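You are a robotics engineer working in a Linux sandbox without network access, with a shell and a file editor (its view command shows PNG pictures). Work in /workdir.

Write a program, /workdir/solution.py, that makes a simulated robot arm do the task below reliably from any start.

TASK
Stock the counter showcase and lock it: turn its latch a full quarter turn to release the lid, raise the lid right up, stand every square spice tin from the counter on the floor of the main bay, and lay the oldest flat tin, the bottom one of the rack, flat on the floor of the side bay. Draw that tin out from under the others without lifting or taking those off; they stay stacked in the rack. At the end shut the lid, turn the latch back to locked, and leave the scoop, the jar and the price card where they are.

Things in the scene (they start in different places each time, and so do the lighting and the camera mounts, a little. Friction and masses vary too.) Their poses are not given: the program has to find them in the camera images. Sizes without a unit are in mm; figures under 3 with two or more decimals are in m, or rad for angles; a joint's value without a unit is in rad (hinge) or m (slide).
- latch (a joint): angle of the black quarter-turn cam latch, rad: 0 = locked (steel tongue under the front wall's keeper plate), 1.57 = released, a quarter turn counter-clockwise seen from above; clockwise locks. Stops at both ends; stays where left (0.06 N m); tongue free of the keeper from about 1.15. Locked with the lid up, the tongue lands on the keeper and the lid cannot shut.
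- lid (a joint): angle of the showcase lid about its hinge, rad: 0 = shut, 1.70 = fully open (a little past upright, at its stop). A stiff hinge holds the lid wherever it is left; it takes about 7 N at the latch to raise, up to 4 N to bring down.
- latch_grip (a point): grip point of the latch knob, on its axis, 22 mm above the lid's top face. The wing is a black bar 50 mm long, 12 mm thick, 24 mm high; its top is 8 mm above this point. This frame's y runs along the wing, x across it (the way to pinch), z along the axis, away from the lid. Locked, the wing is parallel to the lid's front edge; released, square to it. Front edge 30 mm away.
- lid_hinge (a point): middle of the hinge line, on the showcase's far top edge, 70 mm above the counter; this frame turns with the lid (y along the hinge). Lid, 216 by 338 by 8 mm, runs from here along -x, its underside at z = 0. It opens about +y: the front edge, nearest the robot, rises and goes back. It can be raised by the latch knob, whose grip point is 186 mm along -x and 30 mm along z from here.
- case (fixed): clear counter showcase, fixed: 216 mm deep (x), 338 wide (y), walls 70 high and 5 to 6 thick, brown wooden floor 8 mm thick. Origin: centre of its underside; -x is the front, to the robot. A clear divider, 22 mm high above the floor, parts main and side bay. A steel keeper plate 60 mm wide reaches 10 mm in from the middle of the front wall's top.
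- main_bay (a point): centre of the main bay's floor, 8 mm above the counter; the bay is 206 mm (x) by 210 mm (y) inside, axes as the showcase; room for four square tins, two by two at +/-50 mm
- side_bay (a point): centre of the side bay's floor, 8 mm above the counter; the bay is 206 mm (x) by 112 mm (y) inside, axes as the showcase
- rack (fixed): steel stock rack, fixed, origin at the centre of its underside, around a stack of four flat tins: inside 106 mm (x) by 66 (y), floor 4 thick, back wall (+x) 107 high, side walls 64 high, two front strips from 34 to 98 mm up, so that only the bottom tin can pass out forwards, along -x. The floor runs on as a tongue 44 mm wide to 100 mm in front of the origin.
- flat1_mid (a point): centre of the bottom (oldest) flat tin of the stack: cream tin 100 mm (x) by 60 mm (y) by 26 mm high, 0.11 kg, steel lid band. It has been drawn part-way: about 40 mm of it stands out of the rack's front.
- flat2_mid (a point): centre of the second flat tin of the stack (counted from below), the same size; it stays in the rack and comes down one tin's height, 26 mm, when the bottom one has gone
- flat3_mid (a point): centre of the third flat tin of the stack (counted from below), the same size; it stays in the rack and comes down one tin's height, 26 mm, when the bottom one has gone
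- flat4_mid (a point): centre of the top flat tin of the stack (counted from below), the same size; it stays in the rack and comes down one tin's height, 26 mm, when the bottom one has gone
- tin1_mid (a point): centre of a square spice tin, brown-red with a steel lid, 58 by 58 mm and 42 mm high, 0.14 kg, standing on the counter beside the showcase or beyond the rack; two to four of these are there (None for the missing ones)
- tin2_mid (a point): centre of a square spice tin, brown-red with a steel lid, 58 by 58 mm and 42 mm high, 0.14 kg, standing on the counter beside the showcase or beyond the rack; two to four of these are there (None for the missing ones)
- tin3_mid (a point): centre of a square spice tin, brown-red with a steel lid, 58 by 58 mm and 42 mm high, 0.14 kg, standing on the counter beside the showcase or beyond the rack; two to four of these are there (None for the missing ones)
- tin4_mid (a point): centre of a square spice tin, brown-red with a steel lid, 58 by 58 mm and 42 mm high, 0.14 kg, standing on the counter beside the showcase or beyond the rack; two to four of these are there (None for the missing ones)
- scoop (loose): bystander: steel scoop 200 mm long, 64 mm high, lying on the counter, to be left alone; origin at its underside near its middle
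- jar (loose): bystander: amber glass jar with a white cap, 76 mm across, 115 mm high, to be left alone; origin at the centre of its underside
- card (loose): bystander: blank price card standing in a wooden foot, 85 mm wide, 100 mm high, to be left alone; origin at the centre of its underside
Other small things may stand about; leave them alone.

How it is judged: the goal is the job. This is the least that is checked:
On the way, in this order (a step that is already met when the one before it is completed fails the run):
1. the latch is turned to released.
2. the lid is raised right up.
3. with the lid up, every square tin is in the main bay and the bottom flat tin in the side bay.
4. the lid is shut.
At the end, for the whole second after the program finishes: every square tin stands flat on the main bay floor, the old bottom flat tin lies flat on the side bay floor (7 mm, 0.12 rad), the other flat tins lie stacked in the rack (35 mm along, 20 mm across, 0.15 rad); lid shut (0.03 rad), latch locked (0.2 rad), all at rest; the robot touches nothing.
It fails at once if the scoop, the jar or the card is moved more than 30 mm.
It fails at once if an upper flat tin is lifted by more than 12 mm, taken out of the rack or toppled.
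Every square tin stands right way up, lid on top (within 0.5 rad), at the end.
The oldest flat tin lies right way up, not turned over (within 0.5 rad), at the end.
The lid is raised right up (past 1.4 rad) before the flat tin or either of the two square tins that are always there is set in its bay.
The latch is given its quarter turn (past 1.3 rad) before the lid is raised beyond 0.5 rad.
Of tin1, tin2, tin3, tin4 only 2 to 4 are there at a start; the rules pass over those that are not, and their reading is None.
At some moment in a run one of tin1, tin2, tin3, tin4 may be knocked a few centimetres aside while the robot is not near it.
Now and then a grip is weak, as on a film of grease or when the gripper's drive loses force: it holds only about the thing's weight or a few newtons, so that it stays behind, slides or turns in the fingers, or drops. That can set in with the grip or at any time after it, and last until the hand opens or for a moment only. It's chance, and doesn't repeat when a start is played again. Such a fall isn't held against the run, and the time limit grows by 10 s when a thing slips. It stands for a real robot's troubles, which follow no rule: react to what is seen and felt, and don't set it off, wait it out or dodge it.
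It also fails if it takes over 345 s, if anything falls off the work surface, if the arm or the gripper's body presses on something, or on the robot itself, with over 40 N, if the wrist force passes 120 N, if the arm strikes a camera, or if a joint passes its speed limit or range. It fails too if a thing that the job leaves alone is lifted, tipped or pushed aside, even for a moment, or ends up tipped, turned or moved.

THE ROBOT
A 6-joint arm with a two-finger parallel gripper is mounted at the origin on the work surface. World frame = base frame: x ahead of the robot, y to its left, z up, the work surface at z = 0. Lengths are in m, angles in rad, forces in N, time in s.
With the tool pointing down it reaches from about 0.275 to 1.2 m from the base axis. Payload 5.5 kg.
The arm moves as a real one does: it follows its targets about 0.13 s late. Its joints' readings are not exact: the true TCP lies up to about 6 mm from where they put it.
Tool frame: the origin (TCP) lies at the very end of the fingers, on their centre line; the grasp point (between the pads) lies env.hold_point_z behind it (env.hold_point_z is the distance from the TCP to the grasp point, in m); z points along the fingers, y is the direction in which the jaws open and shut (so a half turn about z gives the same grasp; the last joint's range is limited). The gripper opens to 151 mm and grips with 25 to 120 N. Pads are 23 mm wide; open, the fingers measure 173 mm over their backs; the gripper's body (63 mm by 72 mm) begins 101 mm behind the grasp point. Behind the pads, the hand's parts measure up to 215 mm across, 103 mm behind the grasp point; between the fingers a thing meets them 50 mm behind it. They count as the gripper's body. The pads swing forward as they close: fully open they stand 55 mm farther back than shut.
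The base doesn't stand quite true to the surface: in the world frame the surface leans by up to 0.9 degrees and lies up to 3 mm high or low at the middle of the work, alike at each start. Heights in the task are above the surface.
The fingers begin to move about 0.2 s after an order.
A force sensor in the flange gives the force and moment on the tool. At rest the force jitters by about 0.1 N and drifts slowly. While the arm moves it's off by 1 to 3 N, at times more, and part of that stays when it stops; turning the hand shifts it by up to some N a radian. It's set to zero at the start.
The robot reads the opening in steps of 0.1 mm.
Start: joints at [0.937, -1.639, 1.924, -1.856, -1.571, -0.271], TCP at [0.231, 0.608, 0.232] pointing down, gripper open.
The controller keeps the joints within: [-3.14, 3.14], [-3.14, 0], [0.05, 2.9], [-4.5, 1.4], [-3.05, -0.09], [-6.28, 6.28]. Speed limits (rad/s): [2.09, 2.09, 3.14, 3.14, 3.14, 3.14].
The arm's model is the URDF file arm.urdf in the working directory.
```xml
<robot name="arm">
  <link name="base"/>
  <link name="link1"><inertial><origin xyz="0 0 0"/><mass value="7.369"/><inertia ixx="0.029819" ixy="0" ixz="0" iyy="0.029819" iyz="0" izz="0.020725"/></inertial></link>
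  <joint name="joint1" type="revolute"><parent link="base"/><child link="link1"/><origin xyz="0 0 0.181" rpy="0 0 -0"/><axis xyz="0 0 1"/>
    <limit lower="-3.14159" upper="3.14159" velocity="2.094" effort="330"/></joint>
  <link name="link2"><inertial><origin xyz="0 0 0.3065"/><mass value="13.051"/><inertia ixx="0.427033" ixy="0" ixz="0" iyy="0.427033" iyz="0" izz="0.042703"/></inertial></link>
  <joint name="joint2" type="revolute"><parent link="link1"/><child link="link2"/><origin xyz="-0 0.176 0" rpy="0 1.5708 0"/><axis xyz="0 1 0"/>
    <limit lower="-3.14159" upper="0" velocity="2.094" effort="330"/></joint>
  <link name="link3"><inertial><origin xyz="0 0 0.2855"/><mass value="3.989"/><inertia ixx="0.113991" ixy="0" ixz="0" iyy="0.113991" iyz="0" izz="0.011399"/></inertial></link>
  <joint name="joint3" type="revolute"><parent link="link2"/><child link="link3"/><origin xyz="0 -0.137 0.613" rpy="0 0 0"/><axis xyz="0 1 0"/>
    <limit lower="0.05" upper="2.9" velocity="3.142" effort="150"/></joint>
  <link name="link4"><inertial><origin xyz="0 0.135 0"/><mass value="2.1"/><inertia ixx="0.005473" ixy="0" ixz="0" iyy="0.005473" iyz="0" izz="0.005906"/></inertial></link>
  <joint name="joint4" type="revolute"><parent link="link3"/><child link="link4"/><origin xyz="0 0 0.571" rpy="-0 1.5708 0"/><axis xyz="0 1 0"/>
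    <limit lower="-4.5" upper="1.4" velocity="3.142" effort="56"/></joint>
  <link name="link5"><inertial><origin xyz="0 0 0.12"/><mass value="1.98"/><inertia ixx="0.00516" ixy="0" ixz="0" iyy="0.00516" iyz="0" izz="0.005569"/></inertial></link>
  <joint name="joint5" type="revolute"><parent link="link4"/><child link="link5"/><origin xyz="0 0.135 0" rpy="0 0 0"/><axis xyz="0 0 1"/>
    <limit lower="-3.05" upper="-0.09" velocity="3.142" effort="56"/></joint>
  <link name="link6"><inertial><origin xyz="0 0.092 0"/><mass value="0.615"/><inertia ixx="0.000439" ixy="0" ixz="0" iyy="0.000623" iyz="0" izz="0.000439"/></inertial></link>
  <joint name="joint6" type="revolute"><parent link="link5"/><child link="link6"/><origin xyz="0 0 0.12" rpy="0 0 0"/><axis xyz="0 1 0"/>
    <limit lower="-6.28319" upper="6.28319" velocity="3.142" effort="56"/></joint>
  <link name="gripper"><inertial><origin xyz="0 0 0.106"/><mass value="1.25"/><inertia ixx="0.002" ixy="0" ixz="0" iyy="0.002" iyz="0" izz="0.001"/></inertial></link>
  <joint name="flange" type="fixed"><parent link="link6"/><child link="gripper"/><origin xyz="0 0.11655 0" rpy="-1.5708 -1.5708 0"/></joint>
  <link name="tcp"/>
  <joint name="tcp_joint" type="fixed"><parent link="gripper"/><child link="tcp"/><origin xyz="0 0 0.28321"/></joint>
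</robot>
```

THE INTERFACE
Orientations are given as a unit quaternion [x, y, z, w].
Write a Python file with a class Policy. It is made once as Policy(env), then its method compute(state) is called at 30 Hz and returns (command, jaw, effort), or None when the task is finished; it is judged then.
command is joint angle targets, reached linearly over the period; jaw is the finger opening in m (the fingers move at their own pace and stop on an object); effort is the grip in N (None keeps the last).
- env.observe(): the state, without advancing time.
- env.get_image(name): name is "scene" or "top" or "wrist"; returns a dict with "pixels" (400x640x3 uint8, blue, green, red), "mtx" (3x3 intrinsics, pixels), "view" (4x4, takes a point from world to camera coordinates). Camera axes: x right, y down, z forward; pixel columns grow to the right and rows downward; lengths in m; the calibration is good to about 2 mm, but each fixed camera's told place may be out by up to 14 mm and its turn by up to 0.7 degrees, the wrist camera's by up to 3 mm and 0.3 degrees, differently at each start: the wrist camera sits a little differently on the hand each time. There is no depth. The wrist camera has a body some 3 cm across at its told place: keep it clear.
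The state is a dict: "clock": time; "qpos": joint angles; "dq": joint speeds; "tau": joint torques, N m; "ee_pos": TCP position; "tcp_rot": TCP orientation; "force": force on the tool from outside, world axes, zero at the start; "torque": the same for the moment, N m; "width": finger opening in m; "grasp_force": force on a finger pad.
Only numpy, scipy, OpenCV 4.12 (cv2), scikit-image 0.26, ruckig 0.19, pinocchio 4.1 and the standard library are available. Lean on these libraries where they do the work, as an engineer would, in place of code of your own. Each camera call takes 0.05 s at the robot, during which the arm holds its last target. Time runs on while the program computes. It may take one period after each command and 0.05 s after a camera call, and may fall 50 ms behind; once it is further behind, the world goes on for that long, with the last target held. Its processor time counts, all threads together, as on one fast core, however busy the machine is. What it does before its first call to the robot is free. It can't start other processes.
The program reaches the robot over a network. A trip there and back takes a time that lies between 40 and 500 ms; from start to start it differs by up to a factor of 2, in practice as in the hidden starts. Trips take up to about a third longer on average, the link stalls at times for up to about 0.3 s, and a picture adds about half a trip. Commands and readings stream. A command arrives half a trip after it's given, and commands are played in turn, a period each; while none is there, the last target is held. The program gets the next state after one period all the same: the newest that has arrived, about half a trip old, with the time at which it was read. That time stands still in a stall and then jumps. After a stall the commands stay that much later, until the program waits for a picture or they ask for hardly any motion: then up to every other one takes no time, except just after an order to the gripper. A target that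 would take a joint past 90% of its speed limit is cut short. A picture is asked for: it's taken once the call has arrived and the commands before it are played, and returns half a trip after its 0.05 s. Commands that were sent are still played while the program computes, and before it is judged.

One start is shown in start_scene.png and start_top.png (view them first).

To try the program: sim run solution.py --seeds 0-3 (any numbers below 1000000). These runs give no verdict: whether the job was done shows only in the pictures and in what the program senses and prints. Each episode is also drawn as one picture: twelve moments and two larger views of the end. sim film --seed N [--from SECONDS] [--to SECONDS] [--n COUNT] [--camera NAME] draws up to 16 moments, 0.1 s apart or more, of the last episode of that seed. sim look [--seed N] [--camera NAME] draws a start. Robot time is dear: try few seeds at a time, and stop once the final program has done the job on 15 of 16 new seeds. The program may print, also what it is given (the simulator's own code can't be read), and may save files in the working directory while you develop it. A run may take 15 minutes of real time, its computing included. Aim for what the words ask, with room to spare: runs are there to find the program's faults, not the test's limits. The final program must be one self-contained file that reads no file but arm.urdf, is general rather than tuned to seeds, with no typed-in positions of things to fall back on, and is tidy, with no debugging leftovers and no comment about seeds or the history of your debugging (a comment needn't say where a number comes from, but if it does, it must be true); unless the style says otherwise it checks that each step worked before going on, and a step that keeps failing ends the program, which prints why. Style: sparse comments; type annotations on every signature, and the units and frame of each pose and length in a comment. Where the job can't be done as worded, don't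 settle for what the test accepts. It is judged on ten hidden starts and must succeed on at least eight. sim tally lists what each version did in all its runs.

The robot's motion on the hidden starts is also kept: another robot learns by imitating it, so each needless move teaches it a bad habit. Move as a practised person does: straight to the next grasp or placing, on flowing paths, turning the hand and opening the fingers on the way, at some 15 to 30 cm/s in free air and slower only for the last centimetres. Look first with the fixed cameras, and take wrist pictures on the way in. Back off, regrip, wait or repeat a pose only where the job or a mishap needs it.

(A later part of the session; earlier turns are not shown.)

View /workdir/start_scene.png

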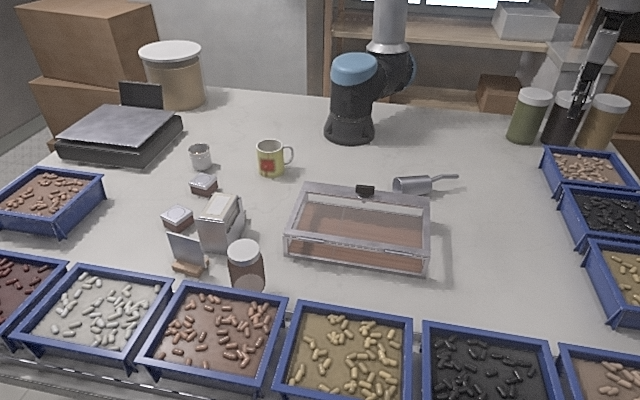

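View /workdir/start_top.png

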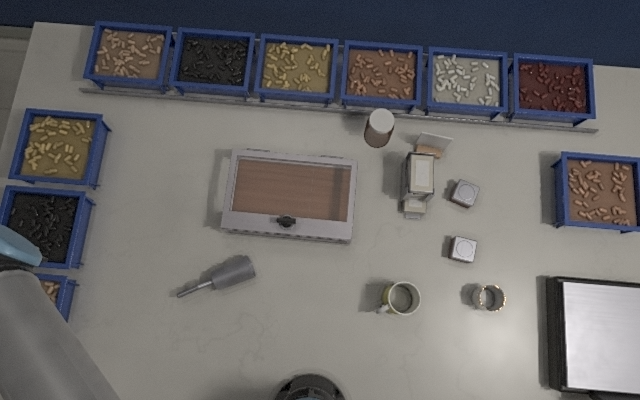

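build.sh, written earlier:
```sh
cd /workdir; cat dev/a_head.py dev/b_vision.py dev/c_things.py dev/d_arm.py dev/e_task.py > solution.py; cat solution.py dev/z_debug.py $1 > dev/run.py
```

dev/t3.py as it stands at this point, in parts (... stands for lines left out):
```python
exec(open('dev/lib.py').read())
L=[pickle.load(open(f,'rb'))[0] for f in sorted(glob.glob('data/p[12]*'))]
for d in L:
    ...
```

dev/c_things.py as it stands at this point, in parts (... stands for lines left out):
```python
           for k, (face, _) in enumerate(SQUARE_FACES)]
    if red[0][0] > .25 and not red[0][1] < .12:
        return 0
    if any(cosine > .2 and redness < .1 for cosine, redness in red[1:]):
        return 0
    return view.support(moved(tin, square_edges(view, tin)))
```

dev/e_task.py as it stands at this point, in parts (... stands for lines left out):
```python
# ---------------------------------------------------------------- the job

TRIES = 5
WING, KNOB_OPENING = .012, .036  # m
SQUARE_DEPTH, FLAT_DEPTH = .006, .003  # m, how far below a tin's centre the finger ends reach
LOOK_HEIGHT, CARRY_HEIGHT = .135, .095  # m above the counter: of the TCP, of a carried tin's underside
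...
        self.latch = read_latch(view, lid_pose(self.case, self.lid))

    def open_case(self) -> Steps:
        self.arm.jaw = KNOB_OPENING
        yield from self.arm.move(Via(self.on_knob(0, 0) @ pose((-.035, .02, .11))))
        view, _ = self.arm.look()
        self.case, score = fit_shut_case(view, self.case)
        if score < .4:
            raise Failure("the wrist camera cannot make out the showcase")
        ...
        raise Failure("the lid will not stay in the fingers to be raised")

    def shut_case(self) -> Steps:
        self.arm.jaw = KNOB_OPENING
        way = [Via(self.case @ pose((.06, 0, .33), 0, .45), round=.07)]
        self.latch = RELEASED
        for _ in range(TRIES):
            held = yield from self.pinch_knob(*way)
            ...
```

```bash
cd /workdir; python3 -c "
exec(open('dev/lib.py').read());r=Run()
v=r.view(-1)
for lid in find_rectangles(v,pose((.58,.41,.042)),(.09,.09),SQUARE[:2],np.radians(np.arange(-45,45,10)),.002,4):
    tin=lid@pose((0,0,-.021));tin=settle(v,tin,square_edges(v,tin),.001,(3,2))
    print(coordinates(tin),v.support(moved(tin,square_edges(v,tin))),[(round(facing(v,tin@f),2),v.tint(apply(tin@f,patch(.02,.009))).round(2)) for f,_ in SQUARE_FACES if facing(v,tin@f)>0])
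"
python3 - <<'E'
s=open('/workdir/dev/c_things.py').read()
s=s.replace("if any(cosine > .2 and redness < .1 for cosine, redness in red[1:]):","if any(cosine > .22 and redness < min(.03 + .4 * (cosine - .22), .1) for cosine, redness in red[1:]):")
open('/workdir/dev/c_things.py','w').write(s)
s=open('/workdir/dev/e_task.py').read()
s=s.replace("""        self.arm.jaw = KNOB_OPENING
        yield from self.arm.move(Via(self.on_knob(0, 0) @ pose((-.035, .02, .11))))
        view, _ = self.arm.look()
""","""        self.arm.jaw = .06
        yield from self.arm.move(Via(self.on_knob(0, 0) @ pose((-.022, 0, .115))))
        view, _ = self.arm.look()
        self.arm.jaw = KNOB_OPENING
""").replace("WING, KNOB_OPENING = .012","WING, KNOB_OPENING = .011")
open('/workdir/dev/e_task.py','w').write(s)
E
sh dev/build.sh; sim run dev/run.py --seeds 0; python3 -c "
exec(open('dev/lib.py').read());r=Run();r.table(12,99,4);r.pictures()"
```

View /workdir/m.png

```text
[ 0.5761  0.4168  0.0214 -0.1648  0.      0.    ] 0.7011500829013338 [(0.95, array([ 0.4 , -0.01, -0.05], dtype=float32)), (0.22, array([0.4 , 0.08, 0.01], dtype=float32))]
[ 0.576   0.4024  0.0212 -0.0889  0.      0.    ] 0.44402192963798504 [(0.95, array([ 0.41, -0.01, -0.05], dtype=float32)), (0.23, array([ 0.45,  0.02, -0.  ], dtype=float32))]
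[ 0.5842  0.4083  0.021   0.4854 -0.      0.    ] 0.3039343299804343 [(0.94, array([ 0.4 , -0.01, -0.05], dtype=float32)), (0.08, array([ 0.4 , -0.01, -0.05], dtype=float32)), (0.21, array([ 0.42,  0.  , -0.02], dtype=float32))]
[ 0.5702  0.3957  0.0211  0.5119 -0.      0.    ] 0.2529716434926322 [(0.95, array([ 0.4 , -0.01, -0.05], dtype=float32)), (0.1, array([ 0.42, -0.01, -0.05], dtype=float32)), (0.15, array([0.57, 0.  , 0.  ], dtype=float32))]
seed 0: ran (55.36 s, 0.41 s of it while the program computed)
  peaks (forces smoothed over 0.04 s; joint_speed as a share of its limit): {'wrist_N': 66.27, 'joint_speed': 0.52}
  printed:
    (0.6343337342777313, -0.11311138841242743)
    (0.580372776379518, -0.05795083609285462)
    Done: the showcase is stocked and locked.
    data/r_1799221150.198.pkl case [ 0.5413  0.1014  0.0019 -0.0928  0.0017  0.0009] stocked 3
seed 0 drawn, picture: /workdir/pics/film_16_0.png
1 run
 12.01 [588.5 352.7 175.7] [-0.18  0.12] F [-10.7  -9.8   0.7] w 86.0/86 g 0 stock_squares/travel/move 1.66 1.57
 12.13 [577.9 379.8 158.7] [-0.19  0.06] F [-10.4  -8.9   0.7] w 86.0/86 g 0 stock_squares/travel/move 1.66 1.57
 12.28 [569.4 401.6 145. ] [-0.2   0.02] F [-10.9  -7.    1. ] w 86.0/86 g 0 stock_squares/travel/move 1.66 1.57
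 12.41 [565.3 412.3 138.3] [-0.2  0. ] F [-12.   -6.6  -0.6] w 86.0/86 g 0 stock_squares/travel/move 1.66 1.57
 12.54 [564.6 414.1 137.2] [-0.2  0. ] F [-11.4  -6.4   0.1] w 86.0/86 g 0 stock_squares/travel/move 1.66 1.57
 12.85 [565.  414.2 134.2] [-0.2  0. ] F [-10.4  -8.1   0.1] w 86.0/86 g 0 stock_squares/move 1.66 1.57
 12.99 [567.1 414.7 118.4] [-0.2  0. ] F [-10.2  -8.9   0.7] w 86.0/86 g 0 stock_squares/move 1.66 1.57
 13.12 [571.  415.8  88. ] [-0.19  0.  ] F [-11.1  -8.5   2.3] w 86.0/86 g 0 stock_squares/move 1.66 1.57
 13.26 [574.2 416.6  56.9] [-0.18  0.  ] F [-11.   -8.    1.3] w 86.0/86 g 0 stock_squares/move 1.66 1.57
 13.38 [575.2 416.8  34.4] [-0.18  0.  ] F [-10.   -8.4  -0.7] w 86.0/86 g 0 stock_squares/move 1.66 1.57
 13.53 [575.3 416.9  18.4] [-0.18  0.  ] F [-10.9  -7.2  -0.9] w 86.0/86 g 0 stock_squares/move 1.66 1.57
 13.66 [575.3 416.9  12. ] [-0.18  0.  ] F [-10.5  -8.3  -0.3] w 86.0/86 g 0 stock_squares/move 1.66 1.57
 13.79 [575.3 416.9  11.8] [-0.18  0.  ] F [-11.3  -9.   -0.2] w 86.0/46 g 0 stock_squares/grip/wait 1.66 1.57
 13.93 [575.3 416.9  11.8] [-0.18  0.  ] F [-11.   -8.7  -0. ] w 86.0/46 g 0 stock_squares/grip/wait 1.66 1.57
 14.06 [575.3 416.9  11.8] [-0.18  0.  ] F [-11.   -7.6   0.1] w 85.4/46 g 0 stock_squares/grip/wait 1.66 1.57
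 14.19 [575.3 416.9  11.8] [-0.18  0.  ] F [-10.9  -8.1   0.1] w 65.0/46 g 0 stock_squares/grip/wait 1.66 1.57
 14.32 [575.3 416.9  13.2] [-0.18  0.  ] F [-10.4  -7.9   2.1] w 57.3/46 g 33 stock_squares/carry/move 1.66 1.57
 14.46 [575.3 416.9  25.3] [-0.18  0.  ] F [-10.3  -8.2  -1.1] w 57.3/46 g 33 stock_squares/carry/move 1.66 1.57
 14.59 [575.3 416.8  52.8] [-0.18  0.  ] F [-10.4  -8.1  -3.7] w 57.3/46 g 33 stock_squares/carry/move 1.66 1.57
 14.72 [575.6 412.4  82.9] [-0.18  0.  ] F [-10.8  -9.4  -3.1] w 57.3/46 g 33 stock_squares/carry/move 1.66 1.57
 14.86 [576.7 397.1 100.3] [-0.18  0.  ] F [-11.7  -8.3  -2.3] w 57.3/46 g 33 stock_squares/carry/move 1.66 1.57
 14.99 [578.8 368.3 106.2] [-0.16  0.  ] F [-11.2  -7.1  -0. ] w 57.3/46 g 33 stock_squares/carry/move 1.66 1.57
 15.12 [581.5 331.5 106.4] [-0.15  0.  ] F [-11.7  -6.1  -0.3] w 57.3/46 g 33 stock_squares/carry/move 1.66 1.57
 15.26 [584.2 294.4 106.4] [-0.14  0.  ] F [-11.1  -7.8  -1.6] w 57.3/46 g 33 stock_squares/carry/move 1.66 1.57
 15.39 [586.9 257.2 106.4] [-0.12  0.  ] F [-9.6 -9.1 -0.9] w 57.3/46 g 33 stock_squares/carry/move 1.66 1.57
 15.53 [589.5 221.2 106.3] [-0.11  0.  ] F [-10.7  -8.7  -2.3] w 57.3/46 g 33 stock_squares/carry/move 1.66 1.57
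 15.66 [591.4 195.3 106.3] [-0.1  0. ] F [-8.4 -9.6 -2.4] w 57.3/46 g 33 stock_squares/carry/move 1.66 1.57
 15.79 [592.1 185.  106.3] [-0.09  0.  ] F [-9.3 -9.3 -1.9] w 57.3/46 g 33 stock_squares/carry/move 1.66 1.57
 15.93 [592.2 184.  106.1] [-0.09  0.  ] F [-9.7 -9.6 -2.9] w 57.3/46 g 33 stock_squares/set_down/move 1.66 1.57
 16.24 [592.2 184.  100.7] [-0.09  0.  ] F [-10.7  -9.   -1.2] w 57.3/46 g 33 stock_squares/set_down/move 1.66 1.57
 16.38 [592.2 184.   81.5] [-0.09  0.  ] F [-11.2  -9.3  -0.7] w 57.3/46 g 33 stock_squares/set_down/move 1.66 1.57
 16.50 [592.2 184.   55.5] [-0.09  0.  ] F [-9.7 -8.7 -0.7] w 57.3/46 g 33 stock_squares/set_down/move 1.66 1.57
 16.64 [592.2 184.   36.3] [-0.09  0.  ] F [-10.5  -8.4   0.8] w 57.3/46 g 33 stock_squares/set_down/move 1.66 1.57
 16.77 [592.2 184.   28. ] [-0.09  0.  ] F [-10.8  -9.   -1. ] w 57.3/46 g 33 stock_squares/set_down/move 1.66 1.57
 16.91 [592.2 184.   22.6] [-0.09  0.  ] F [-10.   -9.5  -2.9] w 57.3/46 g 33 stock_squares/set_down/move 1.66 1.57
 17.04 [592.2 184.   18.7] [-0.09  0.  ] F [-10.7  -9.2  -0.6] w 57.3/46 g 33 stock_squares/set_down/move 1.66 1.57
 17.18 [592.2 184.   18.3] [-0.09  0.  ] F [-10.7  -8.9  -1.4] w 57.3/65 g 33 stock_squares/set_down/release/wait 1.66 1.57
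 17.31 [592.2 184.   18.3] [-0.09  0.  ] F [-11.3  -9.1  -1.8] w 57.3/65 g 33 stock_squares/set_down/release/wait 1.66 1.57
 17.44 [592.2 184.   18.3] [-0.09  0.  ] F [-10.7 -10.   -1.8] w 57.3/65 g 33 stock_squares/set_down/release/wait 1.66 1.57
 17.57 [592.2 184.   18.8] [-0.09  0.  ] F [-11.1 -10.   -0.6] w 64.7/65 g 0 stock_squares/travel/move 1.66 1.57
 17.71 [592.2 184.   27.3] [-0.09  0.  ] F [-11.2 -10.1  -0.8] w 65.0/65 g 0 stock_squares/travel/move 1.66 1.57
 17.84 [592.2 184.   51.2] [-0.09  0.  ] F [-10.9  -9.   -1. ] w 65.0/65 g 0 stock_squares/travel/move 1.66 1.57
 17.98 [592.1 183.6  86.3] [-0.09  0.  ] F [-11.4  -8.7  -0.9] w 65.0/65 g 0 stock_squares/travel/move 1.66 1.57
 18.11 [590.2 177.1 115.7] [-0.09  0.  ] F [-10.8  -8.8  -2.4] w 65.0/65 g 0 stock_squares/travel/move 1.66 1.57
 18.24 [585.1 159.5 131.7] [-0.08  0.  ] F [-12.2  -9.9  -1.6] w 65.0/86 g 0 stock_squares/travel/move 1.66 1.57
 18.38 [576.2 129.1 136.7] [-0.08  0.  ] F [-9.3 -6.9  2.4] w 65.0/86 g 0 stock_squares/travel/move 1.66 1.57
 18.51 [565.8  93.4 136.9] [-0.06  0.  ] F [-10.4  -7.5   0.7] w 65.0/86 g 0 stock_squares/travel/move 1.66 1.57
 18.64 [555.4  57.6 136.8] [-0.05  0.  ] F [-11.   -7.2   0.9] w 80.7/86 g 0 stock_squares/travel/move 1.66 1.57
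 18.77 [545.   21.8 136.8] [-0.04  0.  ] F [-10.   -9.    1.1] w 86.0/86 g 0 stock_squares/travel/move 1.66 1.57
 18.91 [534.6 -14.1 136.8] [-0.03  0.  ] F [-9.5 -9.5 -0. ] w 86.0/86 g 0 stock_squares/travel/move 1.66 1.57
 19.03 [524.2 -49.9 136.8] [-0.02  0.  ] F [-11.1  -9.   -0. ] w 86.0/86 g 0 stock_squares/travel/move 1.66 1.57
 19.18 [513.8 -85.7 136.8] [-0.01  0.  ] F [-11.5  -8.7   0.4] w 86.0/86 g 0 stock_squares/travel/move 1.66 1.57
 19.31 [ 503.4 -121.5  136.7] [0.01 0.  ] F [-11.9  -9.9  -0.5] w 86.0/86 g 0 stock_squares/travel/move 1.66 1.57
 19.44 [ 493.  -157.3  136.7] [0.02 0.  ] F [-10.7  -9.2  -0.9] w 86.0/86 g 0 stock_squares/travel/move 1.66 1.57
 19.57 [ 482.6 -193.1  136.7] [0.03 0.  ] F [-9.6 -9.9  0.3] w 86.0/86 g 0 stock_squares/travel/move 1.66 1.57
 19.71 [ 472.2 -228.9  136.7] [0.04 0.  ] F [-10.5  -9.9  -0.3] w 86.0/86 g 0 stock_squares/travel/move 1.66 1.57
 19.84 [ 461.8 -264.7  136.7] [0.05 0.  ] F [-11.6 -10.6  -1.4] w 86.0/86 g 0 stock_squares/travel/move 1.66 1.57
 19.98 [ 451.4 -300.5  136.6] [0.06 0.  ] F [-10.  -11.3  -0. ] w 86.0/86 g 0 stock_squares/travel/move 1.66 1.57
 20.11 [ 441.1 -335.7  136.6] [0.07 0.  ] F [ -9.1 -11.7  -0.1] w 86.0/86 g 0 stock_squares/travel/move 1.66 1.57
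 20.24 [ 433.2 -363.   136.6] [0.08 0.  ] F [-11.  -10.4  -0.5] w 86.0/86 g 0 stock_squares/travel/move 1.66 1.57
 20.38 [ 429.6 -375.4  136.6] [0.09 0.  ] F [ -9.2 -10.8  -0.4] w 86.0/86 g 0 stock_squares/travel/move 1.66 1.57
 20.51 [ 429.1 -377.   136.6] [ 0.09 -0.  ] F [-11.1 -11.9  -0.6] w 86.0/86 g 0 stock_squares/travel/move 1.66 1.57
 20.89 [ 430.1 -377.1  133.9] [0.08 0.  ] F [-10.5 -10.9  -0.1] w 86.0/86 g 0 stock_squares/move 1.66 1.57
 21.02 [ 434.9 -377.5  119.6] [0.05 0.  ] F [-10.7  -9.9   0.5] w 86.0/86 g 0 stock_squares/move 1.66 1.57
 21.15 [ 444.2 -378.4   92. ] [-0.01  0.  ] F [-10.1 -10.1   1.8] w 86.0/86 g 0 stock_squares/move 1.66 1.57
 21.29 [ 452.8 -379.2   61.1] [-0.07  0.  ] F [-11.1  -8.9   0.8] w 86.0/86 g 0 stock_squares/move 1.66 1.57
 21.43 [ 456.1 -379.4   37.2] [-0.09  0.  ] F [-9.8 -8.4 -0.4] w 86.0/86 g 0 stock_squares/move 1.66 1.57
 21.56 [ 456.6 -379.5   19.8] [-0.09  0.  ] F [-10.9  -9.   -1.9] w 86.0/86 g 0 stock_squares/move 1.66 1.57
 21.69 [ 456.6 -379.5   10.9] [-0.09  0.  ] F [-11.3  -8.7   0.2] w 86.0/86 g 0 stock_squares/move 1.66 1.57
 21.82 [ 456.6 -379.5   10.1] [-0.09  0.  ] F [-9.6 -9.3 -1. ] w 86.0/46 g 0 stock_squares/grip/wait 1.66 1.57
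 21.96 [ 456.6 -379.5   10.1] [-0.09  0.  ] F [-10.5  -8.   -0.9] w 86.0/46 g 0 stock_squares/grip/wait 1.66 1.57
 22.09 [ 456.6 -379.5   10.1] [-0.09  0.  ] F [-10.6  -8.9   0.3] w 86.0/46 g 0 stock_squares/grip/wait 1.66 1.57
 22.23 [ 456.6 -379.5   10.1] [-0.09  0.  ] F [-10.6  -8.8  -0.4] w 70.4/46 g 0 stock_squares/grip/wait 1.66 1.57
 22.36 [ 456.6 -379.5   10.6] [-0.09  0.  ] F [-10.4  -9.    2.2] w 57.2/46 g 33 stock_squares/carry/move 1.66 1.57
 22.49 [ 456.6 -379.5   19.1] [-0.09  0.  ] F [-10.1  -9.3   1.1] w 57.2/46 g 33 stock_squares/carry/move 1.66 1.57
 22.62 [ 456.6 -379.5   43.1] [-0.09  0.  ] F [-10.9  -9.4  -3.4] w 57.2/46 g 33 stock_squares/carry/move 1.66 1.57
 22.75 [ 457.2 -377.2   75.1] [-0.09  0.  ] F [-10.6  -8.3  -3.3] w 57.2/46 g 33 stock_squares/carry/move 1.66 1.57
 22.89 [ 460.3 -365.6   96.1] [-0.09  0.  ] F [-9.7 -8.2 -2.6] w 57.2/46 g 33 stock_squares/carry/move 1.66 1.57
 23.02 [ 466.8 -341.3  105. ] [-0.09  0.  ] F [-12.1 -10.   -1.5] w 57.2/46 g 33 stock_squares/carry/move 1.66 1.57
 23.16 [ 476.  -306.6  105.9] [-0.09  0.  ] F [-12.2  -9.8  -0.4] w 57.2/46 g 33 stock_squares/carry/move 1.66 1.57
 23.29 [ 485.6 -270.5  106. ] [-0.09  0.  ] F [-10.6  -9.4  -0.2] w 57.2/46 g 33 stock_squares/carry/move 1.66 1.57
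 23.42 [ 495.2 -234.4  106. ] [-0.09  0.  ] F [-10.6  -8.8  -1.1] w 57.2/46 g 33 stock_squares/carry/move 1.66 1.57
 23.56 [ 504.8 -198.3  106. ] [-0.09  0.  ] F [-9.  -8.9 -2.2] w 57.2/46 g 33 stock_squares/carry/move 1.66 1.57
 23.69 [ 514.4 -162.3  106. ] [-0.09  0.  ] F [-13.4 -10.4  -1.1] w 57.2/46 g 33 stock_squares/carry/move 1.66 1.57
 23.81 [ 524.  -126.2  106.1] [-0.09  0.  ] F [-8.9 -8.7 -2. ] w 57.2/46 g 33 stock_squares/carry/move 1.66 1.57
 23.96 [533.6 -90.1 106.1] [-0.09  0.  ] F [-8.8 -9.3 -2.4] w 57.2/46 g 33 stock_squares/carry/move 1.66 1.57
 24.06 [543.2 -54.  106.1] [-0.09  0.  ] F [-11.6  -9.3  -3.1] w 57.2/46 g 33 stock_squares/carry/move 1.66 1.57
 24.06 [552.8 -17.9 106.1] [-0.09  0.  ] F [-11.6  -9.3  -3.1] w 57.2/46 g 33 stock_squares/carry/move 1.66 1.57
 24.36 [562.4  18.1 106.1] [-0.09  0.  ] F [-10.3  -8.4  -1.6] w 57.2/46 g 33 stock_squares/carry/move 1.66 1.57
 24.48 [571.9  54.  106.2] [-0.09  0.  ] F [-12.1 -11.8  -2.1] w 57.2/46 g 33 stock_squares/carry/move 1.66 1.57
 24.62 [579.8  83.6 106.2] [-0.09  0.  ] F [-10.2  -9.7  -1.2] w 57.2/46 g 33 stock_squares/carry/move 1.66 1.57
 24.75 [583.8  98.6 106.2] [-0.09  0.  ] F [-11.8  -9.7  -2.6] w 57.2/46 g 33 stock_squares/carry/move 1.66 1.57
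 24.89 [584.5 101.4 106.2] [-0.09  0.  ] F [-10.2  -8.4  -2.6] w 57.2/46 g 33 stock_squares/carry/move 1.66 1.57
 25.44 [584.5 101.4 103.2] [-0.09  0.  ] F [-10.2  -9.   -1.8] w 57.2/46 g 33 stock_squares/set_down/move 1.66 1.57
 25.57 [584.5 101.4  87.4] [-0.09  0.  ] F [-10.2  -9.5  -1.1] w 57.2/46 g 33 stock_squares/set_down/move 1.66 1.57
 25.71 [584.5 101.4  61.8] [-0.09  0.  ] F [-11.5  -8.7   0.4] w 57.2/46 g 33 stock_squares/set_down/move 1.66 1.57
 25.84 [584.5 101.4  39.8] [-0.09  0.  ] F [-10.5  -9.5  -0.6] w 57.2/46 g 33 stock_squares/set_down/move 1.66 1.57
 25.98 [584.5 101.4  29.5] [-0.09  0.  ] F [-11.7  -8.5  -1.3] w 57.2/46 g 33 stock_squares/set_down/move 1.66 1.57
 26.10 [584.5 101.4  23.9] [-0.09  0.  ] F [-10.2  -9.4  -1.3] w 57.2/46 g 33 stock_squares/set_down/move 1.66 1.57
 26.24 [584.5 101.4  19.3] [-0.09  0.  ] F [-11.3  -9.2  -1.5] w 57.2/46 g 33 stock_squares/set_down/move 1.66 1.57
 26.38 [584.5 101.4  18.2] [-0.09  0.  ] F [-10.2  -9.9  -1.4] w 57.2/65 g 33 stock_squares/set_down/release/wait 1.66 1.57
 26.51 [584.5 101.4  18.2] [-0.09  0.  ] F [-17.3  -8.7  40.3] w 57.2/65 g 36 stock_squares/set_down/release/wait 1.66 1.57
 26.64 [584.5 101.4  18.2] [-0.09  0.  ] F [-18.3  -9.1  45.1] w 57.2/65 g 37 stock_squares/set_down/release/wait 1.66 1.57
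 26.77 [584.5 101.4  19.6] [-0.09  0.  ] F [-10.7  -9.4  -0.6] w 65.0/65 g 0 stock_squares/travel/move 1.66 1.57
 26.91 [584.5 101.4  31.7] [-0.09  0.  ] F [-10.3  -9.2  -0.4] w 65.0/65 g 0 stock_squares/travel/move 1.66 1.57
 26.92 [584.5 101.4  59.4] [-0.09  0.  ] F [-10.2  -9.5  -0.4] w 65.0/65 g 0 stock_squares/travel/move 1.66 1.57
 27.18 [584.4 100.2  94.8] [-0.09  0.  ] F [-10.4  -8.7   0.3] w 65.0/65 g 0 stock_squares/travel/move 1.66 1.57
 27.31 [583.8  90.7 120.7] [-0.09  0.  ] F [-10.2  -9.3  -3.7] w 65.0/65 g 0 stock_squares/travel/move 1.66 1.57
 27.44 [582.5  69.1 133.9] [-0.1  0. ] F [-10.7  -9.4  -1.5] w 65.0/86 g 0 stock_squares/travel/move 1.66 1.57
 27.57 [580.3  35.  136.8] [-0.11  0.  ] F [-11.   -7.2   0.7] w 65.0/86 g 0 stock_squares/travel/move 1.66 1.57
 27.71 [578.   -2.2 136.7] [-0.11  0.  ] F [-10.9  -7.6   1.7] w 65.0/86 g 0 stock_squares/travel/move 1.66 1.57
 27.84 [575.6 -39.5 136.7] [-0.12  0.  ] F [-11.2  -7.1   2.2] w 68.8/86 g 0 stock_squares/travel/move 1.66 1.57
 27.98 [573.4 -76.7 136.7] [-0.13  0.  ] F [-10.5  -8.5  -0.3] w 85.8/86 g 0 stock_squares/travel/move 1.66 1.57
 28.11 [ 571.7 -114.   136.6] [-0.13  0.  ] F [-11.   -8.6  -0.4] w 86.0/86 g 0 stock_squares/travel/move 1.66 1.57
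 28.24 [ 570.9 -151.3  136.6] [-0.14  0.  ] F [-11.5  -8.5  -1.6] w 86.0/86 g 0 stock_squares/travel/move 1.66 1.57
 28.38 [ 571.  -188.6  136.6] [-0.15  0.  ] F [-9.5 -7.8  0.1] w 86.0/86 g 0 stock_squares/travel/move 1.66 1.57
 28.42 [ 571.7 -225.9  136.5] [-0.16  0.  ] F [-12.6  -8.8   1.2] w 86.0/86 g 0 stock_squares/travel/move 1.66 1.57
 28.42 [ 572.7 -263.2  136.5] [-0.16  0.  ] F [-12.6  -8.8   1.2] w 86.0/86 g 0 stock_squares/travel/move 1.66 1.57
 28.77 [ 573.6 -300.5  136.4] [-0.17  0.  ] F [-11.7  -7.9  -0.2] w 86.0/86 g 0 stock_squares/travel/move 1.66 1.57
 28.91 [ 574.5 -336.6  136.4] [-0.18  0.  ] F [-10.8  -7.5  -0.1] w 86.0/86 g 0 stock_squares/travel/move 1.66 1.57
 29.04 [ 575.2 -362.4  136.4] [-0.18  0.  ] F [-9.9 -8.  -0.6] w 86.0/86 g 0 stock_squares/travel/move 1.66 1.57
 29.18 [ 575.4 -372.5  136.4] [-0.18  0.  ] F [-9.8 -9.1 -0.5] w 86.0/86 g 0 stock_squares/travel/move 1.66 1.57
< truncated lines 136-170 >
...  ] F [-11.   -9.7  -1.3] w 57.8/46 g 32 stock_squares/carry/move 1.66 1.57
 34.74 [506.6 192.  103.4] [-0.09  0.  ] F [-10.4  -8.6  -0.6] w 57.8/46 g 32 stock_squares/set_down/move 1.66 1.57
 34.88 [506.6 192.   87.6] [-0.09  0.  ] F [-10.5  -8.4  -0.3] w 57.8/46 g 32 stock_squares/set_down/move 1.66 1.57
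 35.01 [506.6 192.   62. ] [-0.09  0.  ] F [-10.4  -9.1  -0.7] w 57.8/46 g 32 stock_squares/set_down/move 1.66 1.57
 35.14 [506.6 192.   40.1] [-0.09  0.  ] F [ -9.1 -10.8  -0.4] w 57.8/46 g 32 stock_squares/set_down/move 1.66 1.57
 35.27 [506.6 192.   29.7] [-0.09  0.  ] F [-11.7  -9.6  -1.4] w 57.8/46 g 32 stock_squares/set_down/move 1.66 1.57
 35.41 [506.6 192.   24.1] [-0.09  0.  ] F [-11.   -9.2  -2.9] w 57.8/46 g 32 stock_squares/set_down/move 1.66 1.57
 35.54 [506.6 192.   19.5] [-0.09  0.  ] F [-10.8  -9.5  -1.3] w 57.8/46 g 32 stock_squares/set_down/move 1.66 1.57
 35.67 [506.6 192.   18.4] [-0.09  0.  ] F [-10.   -9.2  -1.4] w 57.8/65 g 32 stock_squares/set_down/release/wait 1.66 1.57
 35.81 [506.6 192.   18.4] [-0.09  0.  ] F [-23.4  -9.5  62.8] w 57.8/65 g 37 stock_squares/set_down/release/wait 1.66 1.57
 35.94 [506.6 192.   18.4] [-0.09  0.  ] F [-23.5 -10.6  65.3] w 57.8/65 g 36 stock_squares/set_down/release/wait 1.66 1.57
 36.08 [506.6 192.   19.9] [-0.09  0.  ] F [-10.5  -8.8  -0.5] w 65.0/65 g 0 stock_flat/travel/move 1.66 1.57
 36.21 [506.6 192.   31.9] [-0.09  0.  ] F [-10.   -9.3  -0.3] w 65.0/65 g 0 stock_flat/travel/move 1.66 1.57
 36.34 [506.6 192.   59.6] [-0.09  0.  ] F [-11.   -9.9  -1.6] w 65.0/65 g 0 stock_flat/travel/move 1.66 1.57
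 36.48 [506.7 190.8  95.1] [-0.09  0.  ] F [-9.2 -9.  -2. ] w 65.0/65 g 0 stock_flat/travel/move 1.66 1.57
 36.61 [507.8 181.4 121.4] [-0.09 -0.  ] F [-10.3  -8.2  -2.1] w 65.0/65 g 0 stock_flat/travel/move 1.66 1.57
 36.74 [510.3 159.7 135.2] [-0.08 -0.01] F [-10.7  -7.6   0.2] w 65.0/86 g 0 stock_flat/travel/move 1.66 1.57
 36.88 [514.3 125.8 139.2] [-0.08 -0.02] F [-11.5  -8.4   0.9] w 65.0/86 g 0 stock_flat/travel/move 1.66 1.57
 37.01 [518.6  88.9 140.3] [-0.07 -0.03] F [-9.1 -7.8  0.9] w 75.3/86 g 0 stock_flat/travel/move 1.66 1.57
 37.14 [522.9  52.1 141.5] [-0.06 -0.05] F [-11.1  -9.1   0.3] w 86.0/86 g 0 stock_flat/travel/move 1.66 1.57
 37.27 [527.2  15.3 142.7] [-0.05 -0.06] F [-10.3  -9.5   0.2] w 86.0/86 g 0 stock_flat/travel/move 1.66 1.57
 37.41 [531.6 -21.6 143.9] [-0.04 -0.07] F [-9.5 -9.1 -0.4] w 86.0/86 g 0 stock_flat/travel/move 1.66 1.57
 37.54 [535.9 -58.4 145. ] [-0.03 -0.08] F [-10.3 -11.   -1.5] w 86.0/86 g 0 stock_flat/travel/move 1.66 1.57
 37.67 [540.2 -95.3 146.2] [-0.02 -0.1 ] F [-10.6 -10.4  -0.6] w 86.0/86 g 0 stock_flat/travel/move 1.66 1.57
 37.80 [ 544.5 -132.1  147.4] [-0.01 -0.11] F [-11.1  -8.5  -0.3] w 86.0/86 g 0 stock_flat/travel/move 1.66 1.57
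 37.94 [ 548.8 -168.7  148.5] [-0.01 -0.12] F [-10.1  -9.9   0.6] w 86.0/86 g 0 stock_flat/travel/move 1.66 1.57
 38.08 [ 552.3 -199.1  149.5] [ 0.   -0.13] F [-10.2  -9.2   0.3] w 86.0/86 g 0 stock_flat/travel/move 1.66 1.57
 38.21 [ 554.2 -214.7  150. ] [ 0.01 -0.14] F [ -9.2 -11.2  -0.5] w 86.0/86 g 0 stock_flat/travel/move 1.66 1.57
 38.34 [ 554.5 -217.6  150.1] [ 0.01 -0.14] F [-10.3 -11.6  -0.2] w 86.0/86 g 0 stock_flat/travel/move 1.66 1.57
 38.66 [ 553.7 -217.7  147.2] [ 0.01 -0.14] F [-10.7  -9.2  -1.5] w 86.0/86 g 0 stock_flat/move 1.66 1.57
 38.79 [ 549.6 -218.2  131.8] [ 0.02 -0.14] F [ -9.8 -10.   -1. ] w 86.0/86 g 0 stock_flat/move 1.66 1.57
 38.92 [ 541.6 -219.   102.1] [ 0.04 -0.14] F [-9.  -9.5  0.4] w 86.0/86 g 0 stock_flat/move 1.66 1.57
 39.06 [ 534.6 -219.8   68.8] [ 0.05 -0.14] F [-10.1  -9.1   0.1] w 86.0/86 g 0 stock_flat/move 1.66 1.57
 39.19 [ 534.4 -220.    43.5] [ 0.06 -0.14] F [-11.5  -9.6  -2.3] w 86.0/86 g 0 stock_flat/move 1.66 1.57
 39.33 [ 537.3 -219.8   25.6] [ 0.06 -0.14] F [-11.6  -8.8  -2.5] w 86.0/86 g 0 stock_flat/move 1.66 1.57
 39.46 [ 540.1 -219.6   12.8] [ 0.06 -0.14] F [-11.6  -9.3  -1.1] w 86.0/86 g 0 stock_flat/move 1.66 1.57
 39.59 [ 540.8 -219.6    9.8] [ 0.06 -0.14] F [-10.1 -10.3  -1.3] w 86.0/86 g 0 stock_flat/move 1.66 1.57
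 39.73 [ 540.8 -219.6    9.8] [ 0.06 -0.14] F [ -9.4 -10.4  -1.8] w 86.0/48 g 0 stock_flat/grip/wait 1.66 1.57
 39.86 [ 540.8 -219.6    9.8] [ 0.06 -0.14] F [-10.2  -9.6  -1.1] w 86.0/48 g 0 stock_flat/grip/wait 1.66 1.57
 39.99 [ 540.8 -219.6    9.8] [ 0.06 -0.14] F [ -9.6 -10.   -1.5] w 81.0/48 g 0 stock_flat/grip/wait 1.66 1.57
 40.12 [ 540.8 -219.6    9.8] [ 0.06 -0.14] F [-12.   -8.5   3.5] w 59.8/48 g 4 stock_flat/grip/wait 1.66 1.57
 40.26 [ 537.8 -219.7    9.9] [ 0.06 -0.14] F [ -9.6 -10.5   3.6] w 58.2/48 g 49 stock_flat/move 1.66 1.57
 40.39 [ 526.4 -220.5   10. ] [ 0.06 -0.14] F [-8.4 -9.9  2.2] w 58.2/48 g 49 stock_flat/move 1.66 1.57
 40.52 [ 513.1 -221.3   10.2] [ 0.06 -0.14] F [ -7.1 -10.3   1.1] w 58.2/48 g 49 stock_flat/move 1.66 1.57
 40.65 [ 499.8 -222.1   10.4] [ 0.06 -0.14] F [ -8.4 -10.6  -0.4] w 58.2/48 g 49 stock_flat/move 1.66 1.57
 40.79 [ 486.5 -223.    10.6] [ 0.06 -0.14] F [ -9.3 -10.1  -2.1] w 58.2/48 g 49 stock_flat/move 1.66 1.57
 40.92 [ 473.2 -223.8   10.8] [ 0.06 -0.14] F [-10.3 -10.4  -2.6] w 58.2/48 g 49 stock_flat/move 1.66 1.57
 41.06 [ 463.8 -224.4   10.9] [ 0.06 -0.14] F [-10.4 -10.4  -3.3] w 58.2/48 g 49 stock_flat/move 1.66 1.57
 41.19 [ 462.4 -224.5   11.1] [ 0.06 -0.14] F [-10.7 -10.6  -2.2] w 58.2/48 g 49 stock_flat/carry/move 1.66 1.57
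 41.50 [ 462.4 -224.5   16.5] [ 0.06 -0.14] F [-10.1  -9.8  -2.2] w 58.2/48 g 49 stock_flat/carry/move 1.66 1.57
 41.64 [ 462.4 -224.5   36.4] [ 0.06 -0.14] F [-10.3 -10.3  -3.2] w 58.2/48 g 49 stock_flat/carry/move 1.66 1.57
 41.77 [ 462.7 -222.7   67.3] [ 0.06 -0.14] F [-10.5 -10.7  -4.2] w 58.2/48 g 49 stock_flat/carry/move 1.66 1.57
 41.91 [ 464.2 -211.8   89.6] [ 0.05 -0.14] F [-10.3 -11.8  -2.6] w 58.2/48 g 49 stock_flat/carry/move 1.66 1.57
 42.04 [ 467.5 -188.3   99.4] [ 0.04 -0.14] F [ -9.4 -12.4  -1.5] w 58.2/48 g 49 stock_flat/carry/move 1.66 1.57
 42.17 [ 472.3 -153.4  100.8] [ 0.01 -0.14] F [ -9.  -12.8  -1.1] w 58.2/48 g 49 stock_flat/carry/move 1.66 1.57
 42.31 [ 477.5 -116.7  100.8] [-0.01 -0.14] F [ -9.7 -12.1  -0.6] w 58.2/48 g 49 stock_flat/carry/move 1.66 1.57
 42.44 [482.6 -80.  100.8] [-0.04 -0.14] F [-10.9 -10.   -1.5] w 58.2/48 g 49 stock_flat/carry/move 1.66 1.57
 42.57 [487.7 -43.4 100.9] [-0.06 -0.14] F [-11.9 -11.2  -2.5] w 58.2/48 g 49 stock_flat/carry/move 1.66 1.57
 42.70 [491.9 -13.1 100.9] [-0.08 -0.14] F [-9.3 -9.4 -1.6] w 58.2/48 g 49 stock_flat/carry/move 1.66 1.57
 42.84 [494.1   2.4 100.9] [-0.09 -0.14] F [-8.6 -8.6 -1.8] w 58.2/48 g 49 stock_flat/carry/move 1.66 1.57
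 42.98 [494.5   5.3 100.9] [-0.09 -0.14] F [-10.2  -6.8  -2.3] w 58.2/48 g 49 stock_flat/carry/move 1.66 1.57
 43.29 [494.5   5.3  97.9] [-0.09 -0.14] F [-10.3  -9.   -2. ] w 58.2/48 g 49 stock_flat/set_down/move 1.66 1.57
 43.42 [494.5   5.3  82.1] [-0.09 -0.14] F [-10.5  -8.9  -1.8] w 58.2/48 g 49 stock_flat/set_down/move 1.66 1.57
 43.56 [494.5   5.3  56.5] [-0.09 -0.14] F [-9.7 -8.5 -0.9] w 58.2/48 g 49 stock_flat/set_down/move 1.66 1.57
 43.69 [494.5   5.3  34.5] [-0.09 -0.14] F [-9.8 -9.6 -0.7] w 58.2/48 g 49 stock_flat/set_down/move 1.66 1.57
 43.83 [494.5   5.3  24.2] [-0.09 -0.14] F [-10.   -8.9  -2.1] w 58.2/48 g 49 stock_flat/set_down/move 1.66 1.57
 43.88 [494.5   5.3  18.6] [-0.09 -0.14] F [ -9.1 -10.2  -2.7] w 58.2/48 g 49 stock_flat/set_down/move 1.66 1.57
 44.09 [494.5   5.3  14. ] [-0.09 -0.14] F [-10.3  -8.7  -3.1] w 58.2/48 g 49 stock_flat/set_down/move 1.66 1.57
 44.23 [494.5   5.3  12.9] [-0.09 -0.14] F [-9.8 -9.1 -1.4] w 58.2/67 g 49 stock_flat/set_down/release/wait 1.66 1.57
 44.36 [494.5   5.3  12.9] [-0.09 -0.14] F [-11.2  -9.2  -2.7] w 58.2/67 g 49 stock_flat/set_down/release/wait 1.66 1.57
 44.49 [494.5   5.3  12.9] [-0.09 -0.14] F [-16.8  -6.4  37.2] w 58.4/67 g 53 stock_flat/set_down/release/wait 1.66 1.57
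 44.62 [494.5   5.3  12.9] [-0.09 -0.14] F [-7.6 -8.7 16.7] w 58.9/67 g 34 stock_flat/set_down/release/wait 1.66 1.57
 44.76 [494.5   5.3  15.9] [-0.09 -0.14] F [-10.7  -9.2  -1.9] w 67.0/67 g 0 stock_flat/move 1.66 1.57
 44.89 [494.5   5.3  31.9] [-0.09 -0.14] F [-10.5  -9.3  -1.2] w 67.0/67 g 0 stock_flat/move 1.66 1.57
 45.02 [494.7   5.5  62.9] [-0.09 -0.14] F [-9.9 -9.2 -2.1] w 67.0/67 g 0 stock_flat/move 1.66 1.57
 45.16 [498.5  10.1  99.1] [-0.09 -0.13] F [-10.8  -9.6  -3. ] w 67.0/67 g 0 stock_flat/move 1.66 1.57
 45.29 [509.5  23.4 131.1] [-0.09 -0.11] F [-11.7  -7.3  -2.8] w 67.0/67 g 0 stock_flat/move 1.66 1.57
 45.42 [525.6  42.9 156.9] [-0.09 -0.08] F [-11.  -10.1  -2.1] w 67.0/67 g 0 stock_flat/move 1.66 1.57
 45.56 [542.7  63.6 181.1] [-0.09 -0.05] F [-12.6 -11.7  -0.8] w 67.0/67 g 0 stock_flat/move 1.66 1.57
 45.69 [558.5  82.7 203.5] [-0.09 -0.02] F [-12.5  -9.8  -0.6] w 67.0/67 g 0 stock_flat/move 1.66 1.57
 45.83 [568.4  94.6 217.5] [-0.09 -0.  ] F [-10.3  -9.6  -0. ] w 67.0/67 g 0 stock_flat/move 1.66 1.57
 45.96 [571.4  98.2 221.7] [-0.09  0.  ] F [-9.9 -8.9 -0.9] w 67.0/67 g 0 stock_flat/move 1.66 1.57
 46.38 [571.6  98.4 222.2] [-0.09  0.  ] F [-10.4  -9.1  -0.1] w 67.0/36 g 0 shut_case/pinch_knob/move 1.66 1.57
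 46.51 [573.   98.2 227.5] [-0.09  0.02] F [-11.1  -9.2  -1. ] w 67.0/36 g 0 shut_case/pinch_knob/move 1.66 1.57
 46.64 [577.1  97.8 242.4] [-0.09  0.09] F [-11.1  -9.   -0.7] w 66.4/36 g 0 shut_case/pinch_knob/move 1.66 1.57
 46.77 [583.1  97.3 264.4] [-0.09  0.18] F [-12.5  -8.   -0.8] w 46.0/36 g 0 shut_case/pinch_knob/move 1.66 1.57
 46.91 [589.7  96.6 287.5] [-0.09  0.27] F [-11.5  -7.7   0.6] w 36.0/36 g 0 shut_case/pinch_knob/move 1.66 1.57
 47.04 [600.4  95.6 306.6] [-0.09  0.37] F [-11.   -9.8   1.4] w 36.0/36 g 0 shut_case/pinch_knob/move 1.66 1.57
 47.17 [619.5  93.8 314.6] [-0.09  0.46] F [-11.1  -9.8   2.1] w 36.0/36 g 0 shut_case/pinch_knob/move 1.66 1.57
 47.31 [645.7  91.4 309.6] [-0.09  0.54] F [-9.4 -8.5  4.6] w 36.0/36 g 0 shut_case/pinch_knob/move 1.66 1.57
 47.44 [674.4  88.7 296.7] [-0.09  0.61] F [-9.7 -9.   6.2] w 36.0/36 g 0 shut_case/pinch_knob/move 1.66 1.57
 47.57 [698.6  86.5 284.9] [-0.09  0.66] F [-9.5 -8.9  4.9] w 36.0/36 g 0 shut_case/pinch_knob/move 1.66 1.57
 47.71 [708.5  85.6 274.3] [-0.09  0.69] F [-8.9 -8.4  3.8] w 36.0/36 g 0 shut_case/pinch_knob/move 1.66 1.57
 47.84 [703.5  86.1 261.1] [-0.09  0.7 ] F [-7.1 -8.6  5. ] w 36.0/36 g 0 shut_case/pinch_knob/move 1.66 1.57
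 47.97 [694.3  86.9 249.8] [-0.09  0.7 ] F [-6.4 -9.   5.7] w 36.0/36 g 0 shut_case/pinch_knob/move 1.66 1.57
 48.11 [691.   87.2 246. ] [-0.09  0.7 ] F [-8.2 -9.3  4. ] w 36.0/36 g 0 shut_case/pinch_knob/move 1.66 1.57
 48.24 [690.9  87.2 245.9] [-0.09  0.7 ] F [-9.4 -9.6  4.9] w 36.0/0 g 0 shut_case/pinch_knob/grip/wait 1.66 1.57
 48.38 [690.9  87.2 245.9] [-0.09  0.7 ] F [-8.8 -8.7  5.9] w 36.0/0 g 0 shut_case/pinch_knob/grip/wait 1.66 1.57
 48.51 [690.9  87.2 245.9] [-0.09  0.7 ] F [-8.7 -9.5  6. ] w 30.9/0 g 0 shut_case/pinch_knob/grip/wait 1.66 1.57
 48.64 [690.8  87.2 245.9] [-0.09  0.7 ] F [ -5.8 -34.6  14.9] w 10.7/0 g 28 shut_case/move 1.66 1.57
 48.77 [686.5  87.7 246.8] [-0.09  0.69] F [ -7.7 -26.4  11.2] w 10.7/0 g 28 shut_case/move 1.66 1.57
 48.90 [670.9  89.1 249.5] [-0.09  0.65] F [ -4.  -26.4  13.3] w 10.7/0 g 28 shut_case/move 1.66 1.57
 49.04 [649.3  91.1 251.2] [-0.09  0.6 ] F [ -0.1 -27.5  14.6] w 10.7/0 g 29 shut_case/move 1.66 1.57
 49.17 [627.5  93.1 250.4] [-0.09  0.55] F [ -1.3 -27.4  10.1] w 10.7/0 g 36 shut_case/move 1.66 1.57
 49.31 [605.8  95.2 246.9] [-0.09  0.5 ] F [ -0.9 -26.3   7.2] w 10.7/0 g 40 shut_case/move 1.66 1.57
 49.44 [584.8  97.1 240.8] [-0.09  0.45] F [ -2.9 -28.4   5. ] w 10.7/0 g 36 shut_case/move 1.66 1.57
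 49.58 [564.6  99.  232.2] [-0.09  0.4 ] F [ -5.1 -27.1   5.4] w 10.7/0 g 34 shut_case/move 1.66 1.57
 49.71 [545.5 100.8 221.3] [-0.09  0.35] F [ -5.1 -28.6   6.8] w 10.6/0 g 33 shut_case/move 1.66 1.57
 49.84 [527.9 102.4 208.1] [-0.09  0.3 ] F [ -7.8 -28.    5.7] w 10.6/0 g 31 shut_case/move 1.66 1.57
 49.98 [512.  103.9 192.9] [-0.09  0.25] F [ -9.7 -27.2   7.7] w 10.6/0 g 29 shut_case/move 1.66 1.57
 50.11 [498.  105.3 175.9] [-0.09  0.21] F [-11.2 -25.7   9. ] w 10.6/0 g 27 shut_case/move 1.66 1.57
 50.24 [486.1 106.4 157.4] [-0.09  0.16] F [-13.7 -25.2   9.2] w 10.6/0 g 25 shut_case/move 1.66 1.57
 50.38 [476.5 107.3 137.8] [-0.09  0.11] F [-14.6 -24.9   7.6] w 10.6/0 g 25 shut_case/move 1.66 1.57
 50.51 [470.8 107.8 122.3] [-0.09  0.07] F [-16.9 -23.5   5.3] w 10.6/0 g 25 shut_case/move 1.66 1.57
 50.63 [468.  108.1 112.8] [-0.09  0.05] F [-16.  -23.5   3.7] w 10.6/0 g 25 shut_case/move 1.66 1.57
 50.73 [466.  108.3 104.2] [-0.09  0.03] F [-11.5 -22.2   3.1] w 10.6/0 g 25 shut_case/move 1.66 1.57
 50.90 [464.3 108.5  95.7] [-0.09  0.01] F [-10.  -23.    0.2] w 10.6/0 g 25 shut_case/move 1.66 1.57
 51.04 [463.5 108.5  91.4] [-0.09 -0.  ] F [-11.8 -22.3   3. ] w 10.6/0 g 25 shut_case/move 1.66 1.57
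 51.17 [463.5 108.6  91.2] [-0.1 -0. ] F [-12.1 -21.2   2.1] w 10.6/0 g 25 shut_case/move 1.66 1.57
 51.31 [463.5 108.6  91.2] [-0.15 -0.  ] F [ -8.9 -22.2   1.7] w 10.6/0 g 25 shut_case/move 1.66 1.57
 51.44 [463.5 108.5  91.4] [-0.29 -0.  ] F [ -8.  -21.7   0.8] w 10.6/0 g 25 shut_case/move 1.66 1.57
 51.58 [463.6 108.5  91.7] [-0.5 -0. ] F [-13.5 -20.7  11.6] w 10.6/0 g 26 shut_case/move 1.66 1.57
 51.71 [463.6 108.5  91.9] [-0.72 -0.  ] F [-13.8 -21.4  10.1] w 10.6/0 g 26 shut_case/move 1.66 1.57
 51.84 [463.6 108.5  92.2] [-0.93 -0.  ] F [-12.6 -21.8   5.2] w 10.6/0 g 25 shut_case/move 1.66 1.57
 51.98 [463.7 108.5  92.4] [-1.15 -0.  ] F [-10.4 -21.6   1.7] w 10.6/0 g 25 shut_case/move 1.66 1.57
 52.11 [463.7 108.5  92.7] [-1.37  0.  ] F [ -8.5 -20.9  -2.5] w 10.4/0 g 25 shut_case/move 1.66 1.57
 52.24 [463.7 108.5  92.9] [-1.55  0.  ] F [ -7.  -20.6  -5.1] w 10.4/0 g 25 shut_case/move 1.66 1.57
 52.38 [463.8 108.5  93. ] [-1.65  0.  ] F [ -4.7 -22.3  -6.5] w 10.4/0 g 25 shut_case/move 1.66 1.57
 52.51 [463.8 108.5  93. ] [-1.66  0.  ] F [ -4.6 -21.6  -6.6] w 10.4/0 g 25 shut_case/move 1.66 1.57
 52.64 [463.8 108.5  93. ] [-1.66  0.  ] F [ -3.2 -21.3  -6.5] w 10.4/36 g 25 shut_case/leave_knob/release/wait 1.66 1.57
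 52.77 [463.8 108.5  93. ] [-1.66  0.  ] F [ -2.8 -20.   -6.9] w 10.4/36 g 25 shut_case/leave_knob/release/wait 1.66 1.57
 52.91 [463.8 108.5  93. ] [-1.66  0.  ] F [ -3.2 -20.9  -6.6] w 10.4/36 g 25 shut_case/leave_knob/release/wait 1.66 1.57
 53.04 [463.8 108.5  94.5] [-1.66  0.  ] F [-2.4  0.5 -0.2] w 28.7/36 g 0 shut_case/leave_knob/move 1.66 1.57
 53.17 [463.8 108.5 106.5] [-1.66  0.  ] F [-2.3  0.5  0.5] w 36.0/36 g 0 shut_case/leave_knob/move 1.66 1.57
 53.31 [463.8 108.5 131.1] [-1.66  0.  ] F [-2.5  0.6 -0.4] w 36.0/36 g 0 shut_case/leave_knob/move 1.66 1.57
 53.44 [463.9 108.5 148.9] [-1.66  0.  ] F [-3.   0.6 -1.1] w 36.0/36 g 0 shut_case/leave_knob/move 1.66 1.57
 53.58 [463.9 108.5 153. ] [-1.66  0.  ] F [-3.2  0.5 -1.6] w 36.0/36 g 0 shut_case/leave_knob/move 1.66 1.57
```

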